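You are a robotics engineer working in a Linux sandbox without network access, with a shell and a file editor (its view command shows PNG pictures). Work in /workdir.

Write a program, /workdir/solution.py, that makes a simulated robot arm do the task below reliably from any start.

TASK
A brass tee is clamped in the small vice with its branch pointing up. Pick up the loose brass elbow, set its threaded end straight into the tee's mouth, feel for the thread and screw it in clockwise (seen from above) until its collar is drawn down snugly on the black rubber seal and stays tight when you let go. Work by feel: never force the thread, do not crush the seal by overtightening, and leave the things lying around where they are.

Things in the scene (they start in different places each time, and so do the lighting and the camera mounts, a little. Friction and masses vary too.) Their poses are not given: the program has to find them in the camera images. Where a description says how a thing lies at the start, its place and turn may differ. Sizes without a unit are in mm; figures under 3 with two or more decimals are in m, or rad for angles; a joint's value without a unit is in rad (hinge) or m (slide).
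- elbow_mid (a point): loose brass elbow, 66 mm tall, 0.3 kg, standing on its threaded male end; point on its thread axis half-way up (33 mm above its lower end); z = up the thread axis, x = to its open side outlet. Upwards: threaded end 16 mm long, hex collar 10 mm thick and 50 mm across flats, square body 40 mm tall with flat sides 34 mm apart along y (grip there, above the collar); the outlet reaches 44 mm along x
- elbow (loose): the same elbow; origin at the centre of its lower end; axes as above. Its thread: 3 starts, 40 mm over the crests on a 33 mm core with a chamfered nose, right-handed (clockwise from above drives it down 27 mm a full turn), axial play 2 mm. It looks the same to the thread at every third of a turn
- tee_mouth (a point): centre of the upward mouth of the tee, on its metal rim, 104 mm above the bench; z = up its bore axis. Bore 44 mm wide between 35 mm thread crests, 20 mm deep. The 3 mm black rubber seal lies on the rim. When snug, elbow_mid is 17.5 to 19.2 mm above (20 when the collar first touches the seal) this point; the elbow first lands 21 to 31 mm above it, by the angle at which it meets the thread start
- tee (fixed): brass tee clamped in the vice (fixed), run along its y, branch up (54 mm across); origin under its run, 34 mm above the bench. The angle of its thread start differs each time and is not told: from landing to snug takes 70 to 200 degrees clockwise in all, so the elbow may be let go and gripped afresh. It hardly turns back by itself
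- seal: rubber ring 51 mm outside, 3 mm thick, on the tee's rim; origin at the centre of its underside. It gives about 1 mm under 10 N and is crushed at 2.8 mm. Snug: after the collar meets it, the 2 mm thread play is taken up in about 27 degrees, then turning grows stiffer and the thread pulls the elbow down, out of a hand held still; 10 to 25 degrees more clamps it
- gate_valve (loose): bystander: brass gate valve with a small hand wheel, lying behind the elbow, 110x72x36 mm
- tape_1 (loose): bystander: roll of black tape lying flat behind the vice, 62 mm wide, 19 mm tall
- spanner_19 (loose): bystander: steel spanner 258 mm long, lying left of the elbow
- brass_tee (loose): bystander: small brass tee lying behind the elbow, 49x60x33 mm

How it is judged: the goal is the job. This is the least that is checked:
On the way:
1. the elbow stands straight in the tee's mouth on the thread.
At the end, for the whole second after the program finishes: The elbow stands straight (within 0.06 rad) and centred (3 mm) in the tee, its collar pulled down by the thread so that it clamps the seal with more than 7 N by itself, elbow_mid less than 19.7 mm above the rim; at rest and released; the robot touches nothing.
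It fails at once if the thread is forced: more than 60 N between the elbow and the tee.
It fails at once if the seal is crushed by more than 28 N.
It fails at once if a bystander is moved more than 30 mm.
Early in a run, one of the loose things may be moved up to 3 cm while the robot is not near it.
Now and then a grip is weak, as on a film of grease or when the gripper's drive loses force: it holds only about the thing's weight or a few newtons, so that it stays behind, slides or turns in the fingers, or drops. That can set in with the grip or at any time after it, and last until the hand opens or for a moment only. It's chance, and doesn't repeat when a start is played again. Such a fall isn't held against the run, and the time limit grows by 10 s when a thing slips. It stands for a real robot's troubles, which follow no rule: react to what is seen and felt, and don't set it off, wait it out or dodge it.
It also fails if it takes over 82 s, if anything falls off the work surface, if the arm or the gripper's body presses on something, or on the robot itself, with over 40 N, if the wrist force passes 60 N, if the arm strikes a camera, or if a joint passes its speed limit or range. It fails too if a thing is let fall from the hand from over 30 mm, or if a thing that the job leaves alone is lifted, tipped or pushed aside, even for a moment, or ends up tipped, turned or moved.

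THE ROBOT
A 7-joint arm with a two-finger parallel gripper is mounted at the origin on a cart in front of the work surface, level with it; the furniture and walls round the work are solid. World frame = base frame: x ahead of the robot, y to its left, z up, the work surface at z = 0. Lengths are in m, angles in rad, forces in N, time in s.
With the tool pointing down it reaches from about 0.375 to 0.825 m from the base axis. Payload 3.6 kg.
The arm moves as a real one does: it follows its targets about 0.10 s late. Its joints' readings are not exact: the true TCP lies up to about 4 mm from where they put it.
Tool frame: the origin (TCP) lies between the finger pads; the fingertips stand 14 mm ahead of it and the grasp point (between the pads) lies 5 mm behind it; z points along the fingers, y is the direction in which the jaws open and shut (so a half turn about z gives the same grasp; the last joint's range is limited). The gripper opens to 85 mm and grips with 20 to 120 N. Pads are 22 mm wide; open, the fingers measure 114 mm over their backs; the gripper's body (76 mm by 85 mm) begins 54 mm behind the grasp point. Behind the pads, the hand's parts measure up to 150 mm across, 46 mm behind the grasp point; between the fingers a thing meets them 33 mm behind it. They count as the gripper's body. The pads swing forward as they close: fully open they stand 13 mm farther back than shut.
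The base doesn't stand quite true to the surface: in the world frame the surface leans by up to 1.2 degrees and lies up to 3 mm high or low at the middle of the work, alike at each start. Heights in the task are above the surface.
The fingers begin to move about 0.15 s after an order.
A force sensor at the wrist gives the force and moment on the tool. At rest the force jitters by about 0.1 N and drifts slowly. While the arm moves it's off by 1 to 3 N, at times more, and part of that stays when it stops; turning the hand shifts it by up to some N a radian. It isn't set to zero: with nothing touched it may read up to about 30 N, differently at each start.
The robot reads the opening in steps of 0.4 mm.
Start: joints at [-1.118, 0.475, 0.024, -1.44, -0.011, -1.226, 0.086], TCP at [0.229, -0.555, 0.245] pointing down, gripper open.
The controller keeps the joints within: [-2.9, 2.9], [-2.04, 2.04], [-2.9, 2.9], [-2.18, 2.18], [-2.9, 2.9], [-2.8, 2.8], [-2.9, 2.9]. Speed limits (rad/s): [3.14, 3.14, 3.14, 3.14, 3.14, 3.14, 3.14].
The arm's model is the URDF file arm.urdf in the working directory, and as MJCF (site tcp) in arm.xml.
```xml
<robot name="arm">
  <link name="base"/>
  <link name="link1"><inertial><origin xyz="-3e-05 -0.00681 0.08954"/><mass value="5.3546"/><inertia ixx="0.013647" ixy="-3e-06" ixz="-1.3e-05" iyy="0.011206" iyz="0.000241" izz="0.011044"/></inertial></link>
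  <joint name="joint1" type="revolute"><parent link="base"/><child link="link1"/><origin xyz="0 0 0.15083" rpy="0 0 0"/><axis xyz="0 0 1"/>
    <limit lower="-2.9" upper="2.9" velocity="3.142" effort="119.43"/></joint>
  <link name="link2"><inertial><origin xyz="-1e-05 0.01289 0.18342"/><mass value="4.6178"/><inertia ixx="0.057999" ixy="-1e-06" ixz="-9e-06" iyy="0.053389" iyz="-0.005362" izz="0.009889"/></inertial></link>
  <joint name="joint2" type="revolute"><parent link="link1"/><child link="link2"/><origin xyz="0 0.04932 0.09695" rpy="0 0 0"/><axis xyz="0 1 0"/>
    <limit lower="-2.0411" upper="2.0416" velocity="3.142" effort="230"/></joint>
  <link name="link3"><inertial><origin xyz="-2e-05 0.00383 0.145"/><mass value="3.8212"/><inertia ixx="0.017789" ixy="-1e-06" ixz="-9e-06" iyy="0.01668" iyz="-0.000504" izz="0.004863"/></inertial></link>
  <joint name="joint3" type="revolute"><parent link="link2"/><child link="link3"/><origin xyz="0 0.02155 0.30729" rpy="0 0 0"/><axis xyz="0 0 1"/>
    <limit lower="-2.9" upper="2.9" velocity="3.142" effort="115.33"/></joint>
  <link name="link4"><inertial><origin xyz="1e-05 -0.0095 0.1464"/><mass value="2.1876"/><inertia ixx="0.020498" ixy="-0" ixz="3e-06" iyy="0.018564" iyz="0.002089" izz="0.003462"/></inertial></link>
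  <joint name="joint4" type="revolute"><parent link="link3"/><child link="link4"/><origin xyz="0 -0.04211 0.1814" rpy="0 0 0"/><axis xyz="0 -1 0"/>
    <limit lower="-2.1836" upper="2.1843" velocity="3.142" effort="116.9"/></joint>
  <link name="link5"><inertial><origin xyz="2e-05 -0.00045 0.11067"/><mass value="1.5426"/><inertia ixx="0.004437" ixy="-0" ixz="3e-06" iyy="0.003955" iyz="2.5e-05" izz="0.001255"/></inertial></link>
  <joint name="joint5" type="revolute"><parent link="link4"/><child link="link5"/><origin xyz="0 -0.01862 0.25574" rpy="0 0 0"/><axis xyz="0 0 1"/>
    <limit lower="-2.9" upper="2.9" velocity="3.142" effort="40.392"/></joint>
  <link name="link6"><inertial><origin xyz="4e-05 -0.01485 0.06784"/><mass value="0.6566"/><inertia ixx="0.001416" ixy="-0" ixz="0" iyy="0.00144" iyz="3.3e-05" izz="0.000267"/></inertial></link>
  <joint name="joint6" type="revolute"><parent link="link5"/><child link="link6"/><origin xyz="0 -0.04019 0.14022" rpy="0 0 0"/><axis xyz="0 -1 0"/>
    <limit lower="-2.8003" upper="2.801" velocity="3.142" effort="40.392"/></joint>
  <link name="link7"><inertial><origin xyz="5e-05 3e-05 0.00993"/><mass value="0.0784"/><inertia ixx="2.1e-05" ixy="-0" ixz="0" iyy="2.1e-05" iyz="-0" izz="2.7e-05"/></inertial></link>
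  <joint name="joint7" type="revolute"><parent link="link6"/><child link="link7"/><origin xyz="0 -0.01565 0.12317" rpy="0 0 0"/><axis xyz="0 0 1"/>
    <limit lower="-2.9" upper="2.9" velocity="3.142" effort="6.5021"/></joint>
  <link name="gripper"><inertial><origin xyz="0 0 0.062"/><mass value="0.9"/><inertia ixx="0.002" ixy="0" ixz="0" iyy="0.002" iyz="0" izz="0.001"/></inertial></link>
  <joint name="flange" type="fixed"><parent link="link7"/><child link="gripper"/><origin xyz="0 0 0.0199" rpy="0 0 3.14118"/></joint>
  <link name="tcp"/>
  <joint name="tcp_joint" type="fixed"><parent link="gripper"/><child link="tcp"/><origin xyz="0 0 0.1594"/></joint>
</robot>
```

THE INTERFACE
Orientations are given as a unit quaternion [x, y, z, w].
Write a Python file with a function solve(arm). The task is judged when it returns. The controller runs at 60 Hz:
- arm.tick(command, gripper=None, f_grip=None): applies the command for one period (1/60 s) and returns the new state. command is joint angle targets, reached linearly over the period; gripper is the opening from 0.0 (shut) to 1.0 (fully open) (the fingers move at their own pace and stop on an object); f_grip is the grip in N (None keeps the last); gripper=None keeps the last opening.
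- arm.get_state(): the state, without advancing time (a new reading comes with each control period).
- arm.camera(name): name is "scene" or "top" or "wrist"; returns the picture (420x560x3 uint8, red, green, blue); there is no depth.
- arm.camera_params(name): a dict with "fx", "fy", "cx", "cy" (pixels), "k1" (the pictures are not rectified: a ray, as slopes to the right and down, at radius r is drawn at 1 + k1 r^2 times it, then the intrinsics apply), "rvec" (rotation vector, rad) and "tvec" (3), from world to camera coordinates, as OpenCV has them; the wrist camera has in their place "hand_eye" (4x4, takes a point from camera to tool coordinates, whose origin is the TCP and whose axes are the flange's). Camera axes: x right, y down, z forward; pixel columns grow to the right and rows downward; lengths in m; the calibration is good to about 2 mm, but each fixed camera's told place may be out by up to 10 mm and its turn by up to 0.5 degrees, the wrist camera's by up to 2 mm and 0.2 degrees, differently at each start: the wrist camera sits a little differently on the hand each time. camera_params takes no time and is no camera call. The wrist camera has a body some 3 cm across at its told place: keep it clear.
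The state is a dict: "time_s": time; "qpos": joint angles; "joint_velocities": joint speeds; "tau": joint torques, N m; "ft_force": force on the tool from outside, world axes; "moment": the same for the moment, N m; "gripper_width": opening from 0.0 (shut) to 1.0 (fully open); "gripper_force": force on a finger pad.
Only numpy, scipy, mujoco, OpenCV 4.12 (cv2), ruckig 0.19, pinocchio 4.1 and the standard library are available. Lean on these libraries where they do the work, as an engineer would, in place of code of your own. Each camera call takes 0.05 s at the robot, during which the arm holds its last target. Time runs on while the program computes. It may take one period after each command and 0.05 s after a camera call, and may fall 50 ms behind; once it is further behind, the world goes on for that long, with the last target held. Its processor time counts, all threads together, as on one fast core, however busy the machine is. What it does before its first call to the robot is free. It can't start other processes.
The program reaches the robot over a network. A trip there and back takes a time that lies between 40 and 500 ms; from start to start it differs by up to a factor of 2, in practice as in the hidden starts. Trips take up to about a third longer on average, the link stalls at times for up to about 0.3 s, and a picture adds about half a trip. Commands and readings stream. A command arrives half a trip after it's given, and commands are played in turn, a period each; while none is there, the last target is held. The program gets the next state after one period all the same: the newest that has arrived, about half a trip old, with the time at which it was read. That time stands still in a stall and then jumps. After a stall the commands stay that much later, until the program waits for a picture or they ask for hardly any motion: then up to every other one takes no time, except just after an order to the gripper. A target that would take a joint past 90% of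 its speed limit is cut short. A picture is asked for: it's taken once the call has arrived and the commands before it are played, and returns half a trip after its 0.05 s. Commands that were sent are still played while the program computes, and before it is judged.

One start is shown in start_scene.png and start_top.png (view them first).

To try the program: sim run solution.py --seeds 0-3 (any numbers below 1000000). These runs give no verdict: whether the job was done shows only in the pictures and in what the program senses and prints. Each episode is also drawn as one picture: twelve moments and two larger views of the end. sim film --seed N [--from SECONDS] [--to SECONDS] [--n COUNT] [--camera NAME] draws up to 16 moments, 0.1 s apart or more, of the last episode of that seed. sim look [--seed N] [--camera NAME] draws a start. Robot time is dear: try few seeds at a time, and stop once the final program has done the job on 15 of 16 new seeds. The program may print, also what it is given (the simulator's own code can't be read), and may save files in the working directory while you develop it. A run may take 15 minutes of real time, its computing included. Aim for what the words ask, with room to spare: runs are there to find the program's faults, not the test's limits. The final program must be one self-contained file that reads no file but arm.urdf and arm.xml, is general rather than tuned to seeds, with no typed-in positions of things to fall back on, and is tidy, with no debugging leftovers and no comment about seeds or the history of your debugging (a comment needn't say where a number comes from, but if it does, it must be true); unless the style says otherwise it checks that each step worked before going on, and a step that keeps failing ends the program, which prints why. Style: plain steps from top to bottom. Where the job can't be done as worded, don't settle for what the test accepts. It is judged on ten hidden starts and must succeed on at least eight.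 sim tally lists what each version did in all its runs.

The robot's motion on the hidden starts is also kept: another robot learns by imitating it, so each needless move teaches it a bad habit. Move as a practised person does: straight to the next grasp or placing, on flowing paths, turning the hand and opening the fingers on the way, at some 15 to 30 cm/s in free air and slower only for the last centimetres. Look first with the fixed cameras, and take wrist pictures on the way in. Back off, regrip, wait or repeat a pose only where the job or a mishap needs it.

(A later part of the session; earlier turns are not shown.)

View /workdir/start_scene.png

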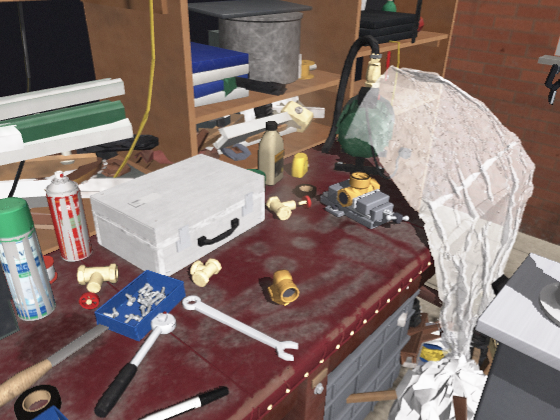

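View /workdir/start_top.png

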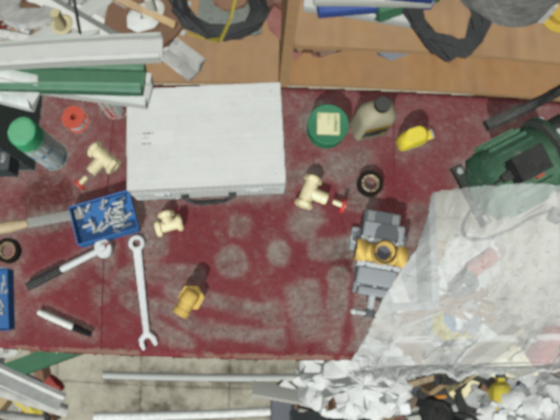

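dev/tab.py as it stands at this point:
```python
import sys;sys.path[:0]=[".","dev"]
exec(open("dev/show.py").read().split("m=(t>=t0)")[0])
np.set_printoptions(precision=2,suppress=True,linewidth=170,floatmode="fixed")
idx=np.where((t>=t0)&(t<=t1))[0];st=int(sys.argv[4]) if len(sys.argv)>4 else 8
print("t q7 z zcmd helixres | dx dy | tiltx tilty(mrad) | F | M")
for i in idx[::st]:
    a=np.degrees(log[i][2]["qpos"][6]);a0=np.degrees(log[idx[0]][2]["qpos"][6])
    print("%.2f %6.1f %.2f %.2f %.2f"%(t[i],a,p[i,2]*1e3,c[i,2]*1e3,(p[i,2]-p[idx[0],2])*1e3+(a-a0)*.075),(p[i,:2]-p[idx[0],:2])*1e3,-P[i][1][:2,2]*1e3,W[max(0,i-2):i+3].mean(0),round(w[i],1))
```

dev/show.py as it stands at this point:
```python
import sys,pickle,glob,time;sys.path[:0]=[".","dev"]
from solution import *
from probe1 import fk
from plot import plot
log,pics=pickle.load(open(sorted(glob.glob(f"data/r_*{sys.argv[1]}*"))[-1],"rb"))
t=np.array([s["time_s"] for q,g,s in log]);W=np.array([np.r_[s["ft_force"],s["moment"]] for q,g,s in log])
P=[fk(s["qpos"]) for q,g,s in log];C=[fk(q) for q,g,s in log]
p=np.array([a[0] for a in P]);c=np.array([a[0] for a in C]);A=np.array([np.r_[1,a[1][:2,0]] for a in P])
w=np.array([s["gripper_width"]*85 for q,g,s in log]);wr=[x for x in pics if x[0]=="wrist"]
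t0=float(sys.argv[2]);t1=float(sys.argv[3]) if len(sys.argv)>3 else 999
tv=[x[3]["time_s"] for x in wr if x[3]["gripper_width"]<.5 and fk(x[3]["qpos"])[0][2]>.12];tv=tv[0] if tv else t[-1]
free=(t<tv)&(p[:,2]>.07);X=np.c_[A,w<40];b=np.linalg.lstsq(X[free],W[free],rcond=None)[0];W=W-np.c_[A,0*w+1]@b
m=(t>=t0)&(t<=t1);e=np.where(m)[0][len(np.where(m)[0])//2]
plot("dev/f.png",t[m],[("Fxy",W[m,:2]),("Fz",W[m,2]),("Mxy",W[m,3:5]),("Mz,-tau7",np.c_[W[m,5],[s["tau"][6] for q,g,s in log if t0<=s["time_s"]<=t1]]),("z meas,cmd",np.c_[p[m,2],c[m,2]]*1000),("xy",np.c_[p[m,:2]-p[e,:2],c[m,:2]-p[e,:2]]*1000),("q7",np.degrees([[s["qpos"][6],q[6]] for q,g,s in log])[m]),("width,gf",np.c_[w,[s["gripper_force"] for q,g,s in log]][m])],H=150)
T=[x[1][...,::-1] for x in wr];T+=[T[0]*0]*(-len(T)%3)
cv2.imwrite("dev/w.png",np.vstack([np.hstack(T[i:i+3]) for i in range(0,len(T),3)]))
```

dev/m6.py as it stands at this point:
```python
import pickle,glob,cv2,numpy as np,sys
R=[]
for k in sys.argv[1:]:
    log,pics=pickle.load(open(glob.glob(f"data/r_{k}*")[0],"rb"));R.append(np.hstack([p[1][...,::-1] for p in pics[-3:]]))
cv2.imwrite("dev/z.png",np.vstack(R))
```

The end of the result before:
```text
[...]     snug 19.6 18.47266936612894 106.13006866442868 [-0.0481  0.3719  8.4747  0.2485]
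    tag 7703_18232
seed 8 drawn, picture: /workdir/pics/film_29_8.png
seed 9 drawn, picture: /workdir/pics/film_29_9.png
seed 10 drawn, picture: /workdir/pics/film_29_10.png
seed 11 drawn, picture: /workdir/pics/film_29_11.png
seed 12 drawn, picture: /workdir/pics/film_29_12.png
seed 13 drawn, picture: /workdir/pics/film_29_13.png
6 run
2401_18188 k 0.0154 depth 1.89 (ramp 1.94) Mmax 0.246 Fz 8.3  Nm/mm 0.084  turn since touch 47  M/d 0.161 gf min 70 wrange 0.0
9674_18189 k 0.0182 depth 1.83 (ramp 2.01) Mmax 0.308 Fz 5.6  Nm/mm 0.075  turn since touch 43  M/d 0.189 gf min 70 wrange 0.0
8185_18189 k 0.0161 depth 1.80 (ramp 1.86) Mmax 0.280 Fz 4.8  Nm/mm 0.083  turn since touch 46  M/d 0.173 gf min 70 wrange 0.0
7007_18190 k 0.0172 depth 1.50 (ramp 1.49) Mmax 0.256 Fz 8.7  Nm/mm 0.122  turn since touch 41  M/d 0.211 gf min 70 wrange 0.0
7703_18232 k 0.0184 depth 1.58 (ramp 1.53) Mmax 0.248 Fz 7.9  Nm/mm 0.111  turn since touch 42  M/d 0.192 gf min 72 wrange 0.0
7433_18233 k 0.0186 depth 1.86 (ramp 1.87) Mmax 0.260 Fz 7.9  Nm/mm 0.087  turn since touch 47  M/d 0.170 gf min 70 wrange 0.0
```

```bash
cd /workdir; python dev/tab.py 7433 16.8 20.2 6; python dev/tab.py 2401_18188 17.2 20.2 6; python dev/show.py 7703 0; cp dev/w.png dev/w0.png; python dev/show.py 9674_18189 13; python -c "
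import cv2,numpy as np;cv2.imwrite('dev/w.png',np.vstack([cv2.imread('dev/w0.png'),cv2.imread('dev/w.png')]))"
```

View /workdir/dev/f.png

View /workdir/dev/w.png

```text
t q7 z zcmd helixres | dx dy | tiltx tilty(mrad) | F | M
16.81  -40.7 135.15 134.78 0.00 [0.00 0.00] [-1.30 17.46] [-0.71  0.21  2.59  0.02 -0.02  0.01] 33.0
16.91  -36.7 134.84 134.49 -0.01 [-0.01  0.01] [-1.25 17.45] [-0.63  0.68  2.80  0.03 -0.02  0.00] 33.0
17.01  -32.7 134.53 134.20 -0.01 [-0.01  0.01] [-1.23 17.43] [-0.62  0.01  2.28  0.03 -0.02  0.01] 33.0
17.11  -28.7 134.23 133.90 -0.01 [-0.01  0.02] [-1.21 17.42] [-0.76  0.45  1.99  0.03 -0.03  0.01] 33.0
17.21  -24.7 133.93 133.58 -0.02 [-0.00  0.03] [-1.20 17.39] [-0.36  1.23  2.46  0.02 -0.03  0.01] 33.0
17.31  -20.9 133.66 133.27 -0.00 [-0.21 -0.16] [-0.40 17.81] [-0.21  0.66  2.51 -0.04 -0.03  0.03] 33.0
17.41  -16.9 133.49 132.98 0.13 [-0.68 -0.56] [ 1.27 18.78] [-1.41  0.36  4.54 -0.02  0.08  0.04] 33.0
17.51  -12.9 133.28 132.80 0.22 [-0.73 -0.62] [ 1.42 18.83] [-1.70  0.12  5.31 -0.04  0.18  0.06] 33.0
17.61   -9.3 133.17 132.68 0.38 [-0.65 -0.61] [ 1.22 18.74] [-1.43  0.27  5.71 -0.03  0.21  0.06] 33.0
17.71   -6.5 133.12 132.59 0.54 [-0.59 -0.60] [ 1.02 18.65] [-1.77 -0.56  6.31 -0.02  0.21  0.07] 33.0
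17.81   -4.3 133.08 132.51 0.66 [-0.54 -0.58] [ 0.87 18.57] [-2.07 -0.61  6.39 -0.03  0.21  0.07] 33.0
17.91   -2.2 133.05 132.44 0.79 [-0.50 -0.58] [ 0.73 18.52] [-1.57 -0.01  7.52 -0.00  0.21  0.08] 33.0
18.01   -0.3 133.03 132.38 0.91 [-0.45 -0.61] [ 0.55 18.63] [-1.03  0.07  7.94  0.01  0.21  0.08] 33.0
18.11    1.7 133.00 132.33 1.03 [-0.42 -0.62] [ 0.44 18.64] [-1.55 -0.31  7.33 -0.01  0.21  0.08] 33.0
18.21    3.6 132.98 132.28 1.15 [-0.39 -0.61] [ 0.37 18.63] [-0.89  0.19  7.88 -0.01  0.20  0.09] 33.0
18.31    5.5 132.96 132.23 1.28 [-0.37 -0.61] [ 0.29 18.62] [-0.88  0.50  7.76 -0.01  0.21  0.08] 33.0
18.41    7.4 132.94 132.18 1.39 [-0.35 -0.60] [ 0.23 18.60] [-1.18  0.24  8.14  0.01  0.21  0.08] 33.0
18.51    9.2 132.92 132.14 1.52 [-0.32 -0.60] [ 0.16 18.58] [-1.29  0.44  8.09  0.00  0.20  0.09] 33.0
18.61   11.1 132.89 132.10 1.63 [-0.30 -0.58] [ 0.08 18.55] [-1.27 -0.28  8.32  0.03  0.20  0.09] 33.0
18.71   12.9 132.81 132.06 1.69 [-0.27 -0.54] [-0.00 18.47] [-0.87  0.57  7.97  0.11  0.18  0.11] 33.0
18.81   14.7 132.73 132.02 1.73 [-0.23 -0.49] [-0.11 18.37] [-0.38  1.29  7.25  0.20  0.15  0.13] 33.0
18.91   16.5 132.63 131.97 1.77 [-0.18 -0.44] [-0.23 18.29] [-0.40  1.26  6.78  0.28  0.11  0.15] 33.0
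19.01   18.1 132.51 131.92 1.77 [-0.14 -0.41] [-0.39 18.20] [-0.19  1.55  7.41  0.31  0.12  0.17] 33.0
19.11   19.6 132.40 131.89 1.78 [-0.09 -0.39] [-0.57 18.12] [-0.75  1.41  8.61  0.31  0.11  0.18] 33.0
19.21   21.0 132.30 131.87 1.78 [-0.06 -0.37] [-0.70 18.06] [-0.57  1.83  8.94  0.30  0.11  0.20] 33.0
19.31   22.2 132.22 131.85 1.79 [-0.03 -0.35] [-0.83 18.01] [-0.09  1.60  9.61  0.29  0.11  0.21] 33.0
19.41   23.4 132.14 131.84 1.79 [-0.00 -0.33] [-0.93 17.96] [ 0.03  1.17 10.11  0.29  0.11  0.22] 33.0
19.51   24.5 132.06 131.84 1.81 [ 0.01 -0.31] [-1.00 17.92] [-0.46  1.35  9.48  0.27  0.10  0.24] 33.0
19.61   25.5 132.00 131.84 1.81 [ 0.02 -0.30] [-1.06 17.90] [-0.39  1.10  9.58  0.27  0.10  0.26] 33.0
19.71   25.8 131.97 131.84 1.81 [ 0.03 -0.29] [-1.06 17.90] [-0.30  1.19  9.79  0.27  0.10  0.26] 33.0
19.81   25.9 131.97 131.84 1.82 [ 0.03 -0.29] [-1.07 17.90] [-0.21  1.16  9.72  0.26  0.10  0.27] 33.0
19.91   26.2 131.66 131.84 1.53 [-0.01 -0.33] [-1.15 17.79] [-0.26  0.90  5.12  0.09  0.01  0.11] 35.4
20.01   26.1 131.19 131.84 1.05 [-0.52 -1.09] [ 0.95 18.78] [-0.42  0.97  4.72  0.01 -0.03  0.02] 50.0
20.11   26.1 131.14 131.84 1.01 [-0.73 -1.18] [ 1.68 19.11] [-0.70  0.93  4.84  0.01 -0.04  0.02] 61.7
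t q7 z zcmd helixres | dx dy | tiltx tilty(mrad) | F | M
17.20  -82.3 133.10 132.69 0.00 [0.00 0.00] [ 1.25 17.08] [-0.53  0.44  4.25 -0.05  0.17  0.01] 33.0
17.30  -78.3 132.87 132.48 0.07 [-0.06 -0.06] [ 1.39 17.10] [-1.39  0.32  4.30 -0.03  0.24  0.03] 33.0
17.40  -74.4 132.74 132.32 0.23 [-0.07 -0.06] [ 1.39 17.09] [-0.74 -0.34  5.96  0.01  0.32  0.04] 33.0
17.50  -71.1 132.65 132.21 0.39 [-0.12 -0.06] [ 1.44 17.08] [-0.62  0.14  5.71  0.03  0.39  0.04] 33.0
17.60  -68.3 132.59 132.11 0.54 [-0.18 -0.07] [ 1.51 17.09] [-1.51 -0.21  5.24  0.04  0.45  0.05] 33.0
17.70  -65.9 132.54 132.02 0.67 [-0.25 -0.09] [ 1.65 17.12] [-2.68 -0.50  6.31  0.03  0.52  0.05] 33.0
17.80  -63.7 132.48 131.95 0.78 [-0.31 -0.10] [ 1.73 17.14] [-1.96  0.02  7.26  0.03  0.57  0.06] 33.0
17.90  -61.7 132.42 131.90 0.87 [-0.38 -0.10] [ 1.81 17.14] [-2.01 -0.39  7.16  0.07  0.60  0.06] 33.0
18.00  -59.7 132.37 131.86 0.96 [-0.45 -0.09] [ 1.89 17.14] [-1.95 -0.09  8.15  0.11  0.65  0.07] 33.0
18.10  -57.8 132.32 131.82 1.06 [-0.51 -0.08] [ 1.95 17.12] [-2.66  0.24  8.34  0.16  0.68  0.07] 33.0
18.20  -55.9 132.28 131.79 1.16 [-0.55 -0.08] [ 1.98 17.12] [-2.56 -0.15  8.33  0.20  0.70  0.08] 33.0
18.30  -54.1 132.23 131.76 1.25 [-0.59 -0.07] [ 1.99 17.10] [-2.96  0.40  9.00  0.22  0.71  0.09] 33.0
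18.40  -52.3 132.19 131.75 1.34 [-0.63 -0.06] [ 1.99 17.11] [-2.90  0.82  9.53  0.22  0.71  0.08] 33.0
18.50  -50.5 132.14 131.74 1.43 [-0.67 -0.03] [ 1.99 17.11] [-3.03  0.07  9.53  0.24  0.71  0.09] 33.0
18.60  -48.8 132.10 131.73 1.51 [-0.72 -0.02] [ 2.01 17.12] [-3.12  0.67  9.42  0.24  0.70  0.09] 33.0
18.70  -47.1 132.04 131.72 1.58 [-0.76 -0.01] [ 2.01 17.12] [-2.66  0.72  9.54  0.23  0.69  0.10] 33.0
18.80  -45.4 131.96 131.72 1.63 [-0.80 -0.02] [ 1.99 17.12] [-2.73  0.61  9.11  0.21  0.64  0.12] 33.0
18.90  -43.8 131.88 131.70 1.66 [-0.85 -0.02] [ 2.00 17.12] [-2.48  0.83  9.47  0.20  0.60  0.13] 33.0
19.00  -42.3 131.79 131.70 1.70 [-0.93  0.00] [ 2.07 17.13] [-2.01  0.52  9.03  0.19  0.58  0.15] 33.0
19.10  -40.8 131.72 131.69 1.73 [-1.00  0.04] [ 2.13 17.14] [-2.42  0.73  9.13  0.18  0.56  0.16] 33.0
19.20  -39.5 131.64 131.68 1.76 [-1.06  0.07] [ 2.19 17.16] [-2.27  0.32  8.42  0.16  0.54  0.18] 33.0
19.30  -38.2 131.56 131.66 1.77 [-1.12  0.10] [ 2.17 17.16] [-2.17  0.60  9.18  0.14  0.55  0.19] 33.0
19.40  -37.1 131.49 131.65 1.79 [-1.17  0.14] [ 2.17 17.15] [-1.78  0.39  9.08  0.14  0.53  0.21] 33.0
19.50  -35.9 131.42 131.64 1.80 [-1.21  0.18] [ 2.14 17.15] [-2.06  0.18  9.44  0.13  0.55  0.22] 33.0
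19.60  -34.8 131.35 131.64 1.82 [-1.26  0.22] [ 2.15 17.15] [-2.03  0.27  8.85  0.13  0.53  0.23] 33.0
19.70  -34.3 131.31 131.64 1.81 [-1.28  0.24] [ 2.09 17.15] [-1.89  0.49  9.19  0.13  0.54  0.24] 33.0
19.80  -34.2 131.30 131.64 1.81 [-1.29  0.24] [ 2.05 17.15] [-2.02  0.22  9.61  0.12  0.53  0.24] 33.0
19.90  -34.2 131.30 131.64 1.80 [-1.29  0.24] [ 2.04 17.14] [-1.07 -0.10  7.16  0.08  0.31  0.14] 33.0
20.00  -33.9 131.06 131.64 1.59 [-0.86 -0.17] [ 0.50 16.80] [ 0.13 -0.73  3.94 -0.01 -0.02 -0.00] 46.4
20.10  -33.9 130.99 131.64 1.52 [-1.00 -0.15] [ 0.95 16.85] [ 0.25  0.19  3.55  0.01 -0.02  0.00] 60.6
20.20  -33.9 130.97 131.64 1.50 [-1.02 -0.15] [ 1.01 16.84] [ 0.31  0.10  3.77  0.00 -0.01  0.00] 62.0
```

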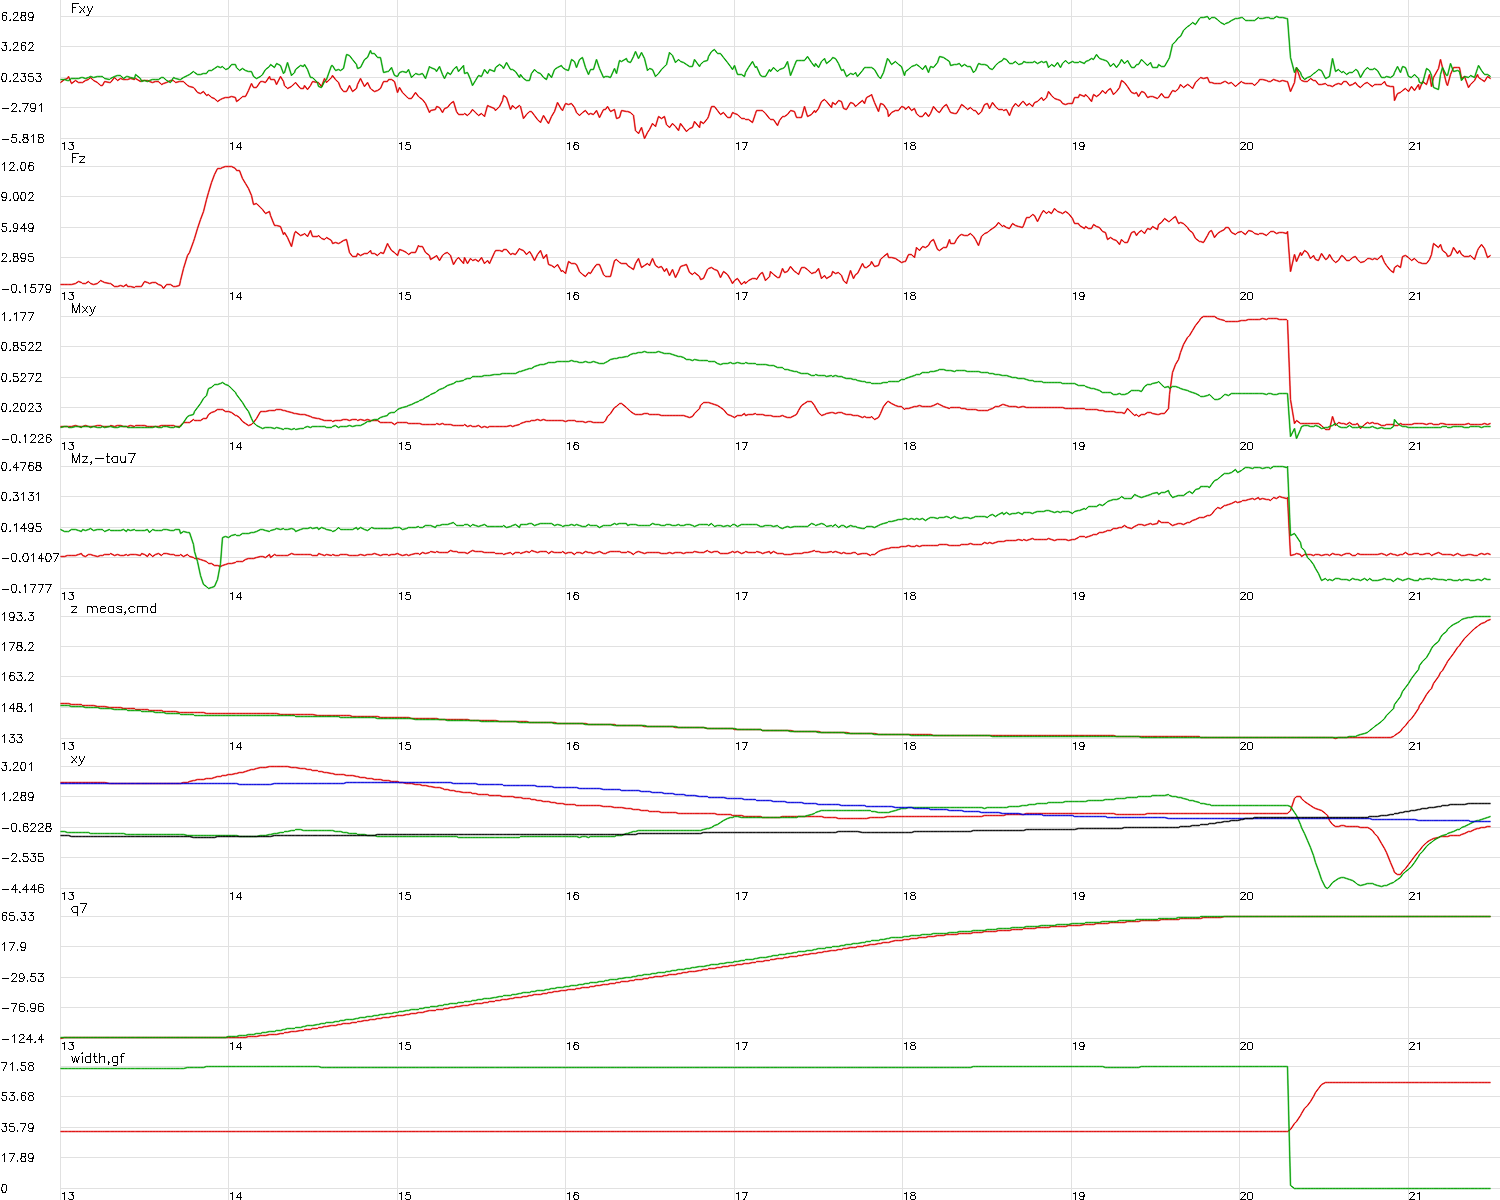

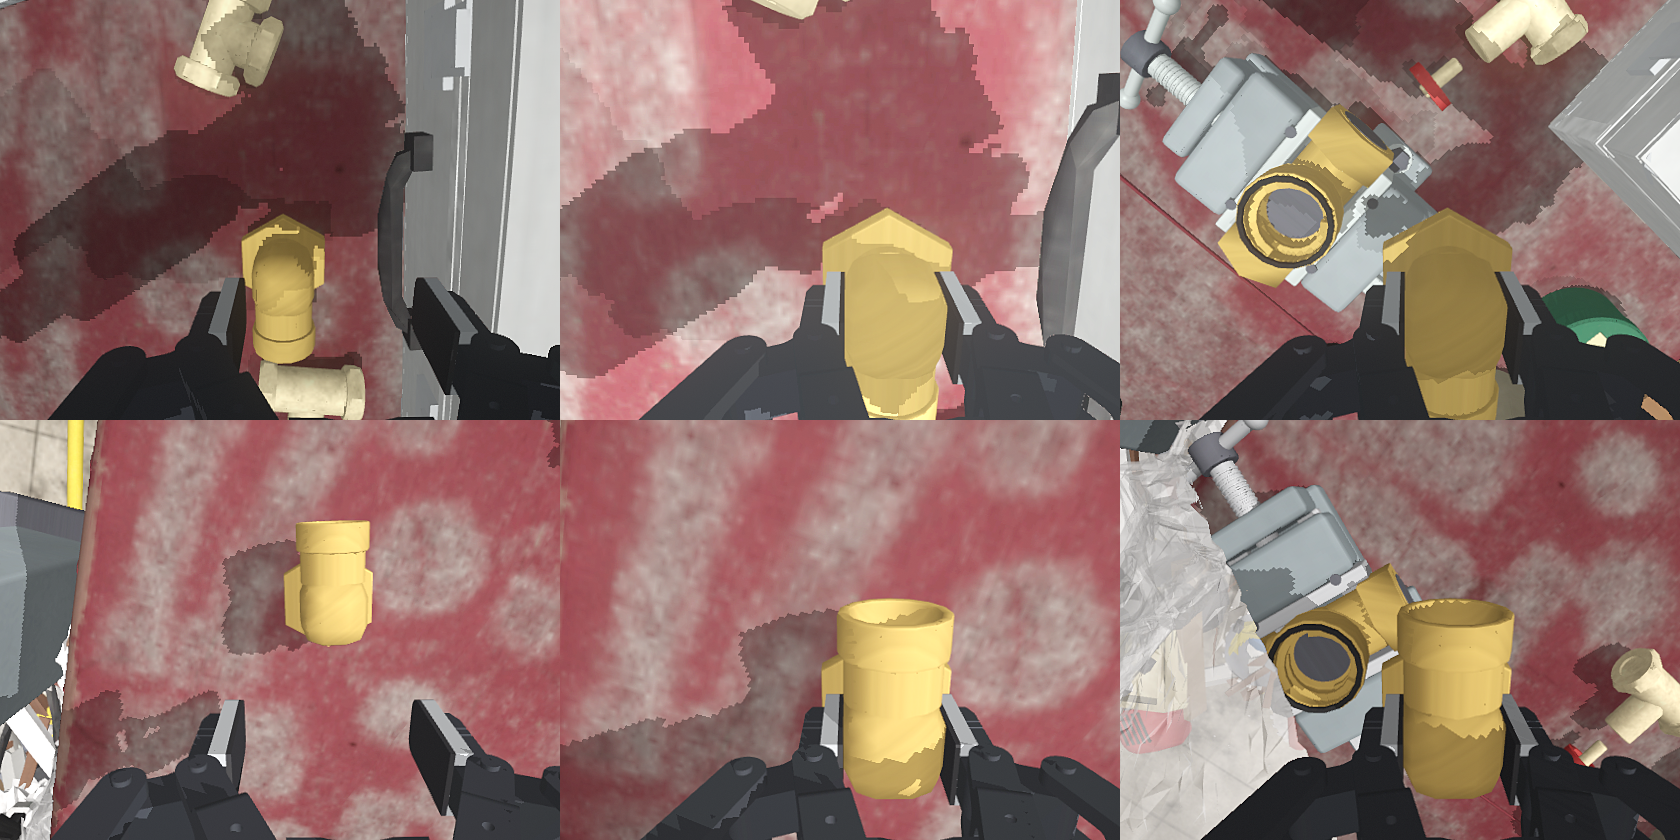

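```bash
cd /workdir; cat > dev/t7.py <<'E'
exec(open("dev/t3.py").read().split("for f,e")[0])
import os
for f in sorted(glob.glob("data/r_*"),key=os.path.getmtime):
    log,pics=pickle.load(open(f,"rb"));Ps=[fk(s["qpos"]) for q,g,s in log]
    W=np.array([np.r_[s["ft_force"],s["moment"]] for q,g,s in log]);z=np.array([a[0][2] for a in Ps]);A=np.array([np.r_[1,a[1][:2,0]] for a in Ps]);w=np.array([s["gripper_width"]*85 for q,g,s in log])
    free=(z>.165)|(w>50);W=W-A@np.linalg.lstsq(A[free],W[free],rcond=None)[0]
    ax=np.array([a[1][:,2] for a in Ps]);T=W[:,3:]-np.cross(.195*ax,W[:,:3]);tq=-(W[:,3:]*ax).sum(1)
    from scipy.signal import lfilter
    Tf=np.linalg.norm(lfilter([.1],[1,-.9],T[:,:2],axis=0),axis=1);m=(w<36)&(w>30)&(z>.1)&(z<.15)
    if m.sum()>100:print(f,"cock max %.2f, on seal %.2f"%(Tf[m].max(),Tf[m&(tq>.04)].max() if (m&(tq>.04)).any() else 0))
C=np.array([.008,0,.038])
for k in("6536","5259","3764"):
    log,pics=pickle.load(open(glob.glob(f"data/r_{k}*")[0],"rb"));x=pics[-3];p=P(x[1],x[3],x[2])
    for o in brass_outline(p,np.r_[p.tool[:2,3],.02],1):
        ray=p.to_camera[:3,:3].T@np.r_[o.mean(0),1];c=p.eye+ray*(.018-p.eye[2])/ray[2]
        st=[frame(c,rotation_of(y*UP)@rotation_of([a,0,0]))@frame(-C) for y in np.arange(24)*np.pi/12 for a in(1.76,-1.76)]
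        st.sort(key=lambda s:np.abs(outline_error(p,s,o[::3])).mean())
        q,e=min((fit_elbow(p,o,s,[.01]*3+[.2]*3,2.) for s in st[:4]),key=lambda f:f[1].mean())
        print(k,len(o),np.degrees(np.arcsin(q[2,:3])),transform(q,C)*1e3,np.mean(e<1.5))
E
OMP_NUM_THREADS=1 python dev/t7.py
```

```text
data/r_4063_16859.pkl cock max 1.14, on seal 1.14
data/r_7213_16860.pkl cock max 1.59, on seal 1.59
data/r_7213_17203.pkl cock max 0.36, on seal 0.00
data/r_7802_17207.pkl cock max 0.17, on seal 0.16
data/r_4063_17207.pkl cock max 0.21, on seal 0.11
data/r_7078_17560.pkl cock max 0.41, on seal 0.41
data/r_7802_17562.pkl cock max 0.50, on seal 0.50
data/r_7213_17562.pkl cock max 0.23, on seal 0.15
data/r_4063_17565.pkl cock max 0.18, on seal 0.18
data/r_9674_17825.pkl cock max 0.37, on seal 0.37
data/r_2401_17825.pkl cock max 0.27, on seal 0.22
data/r_7007_17826.pkl cock max 0.27, on seal 0.27
data/r_8185_17830.pkl cock max 0.34, on seal 0.29
data/r_2401_18188.pkl cock max 0.22, on seal 0.22
data/r_9674_18189.pkl cock max 0.36, on seal 0.36
data/r_8185_18189.pkl cock max 0.22, on seal 0.20
data/r_7007_18190.pkl cock max 0.21, on seal 0.11
data/r_7703_18232.pkl cock max 0.27, on seal 0.27
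data/r_7433_18233.pkl cock max 0.26, on seal 0.26
6536 80 [ 11.   -75.99  -8.58] [592.23  31.21  21.98] 0.35
6536 209 [-12.23 -65.78 -20.57] [615.54 284.62  18.02] 0.23923444976076555
5259 70 [  2.89  76.01 -13.68] [570.38  35.18  12.71] 0.24285714285714285
5259 109 [ -9.17  75.71 -10.86] [561.61  66.88  -3.71] 0.3486238532110092
5259 171 [ 6.71 81.57 -5.08] [535.52 137.54  34.47] 0.28654970760233917
5259 182 [-1.39 81.64 -8.25] [486.97 207.65  23.31] 0.510989010989011
3764 165 [-16.74 -71.59  -7.45] [481.33 308.21  23.94] 0.2727272727272727
```

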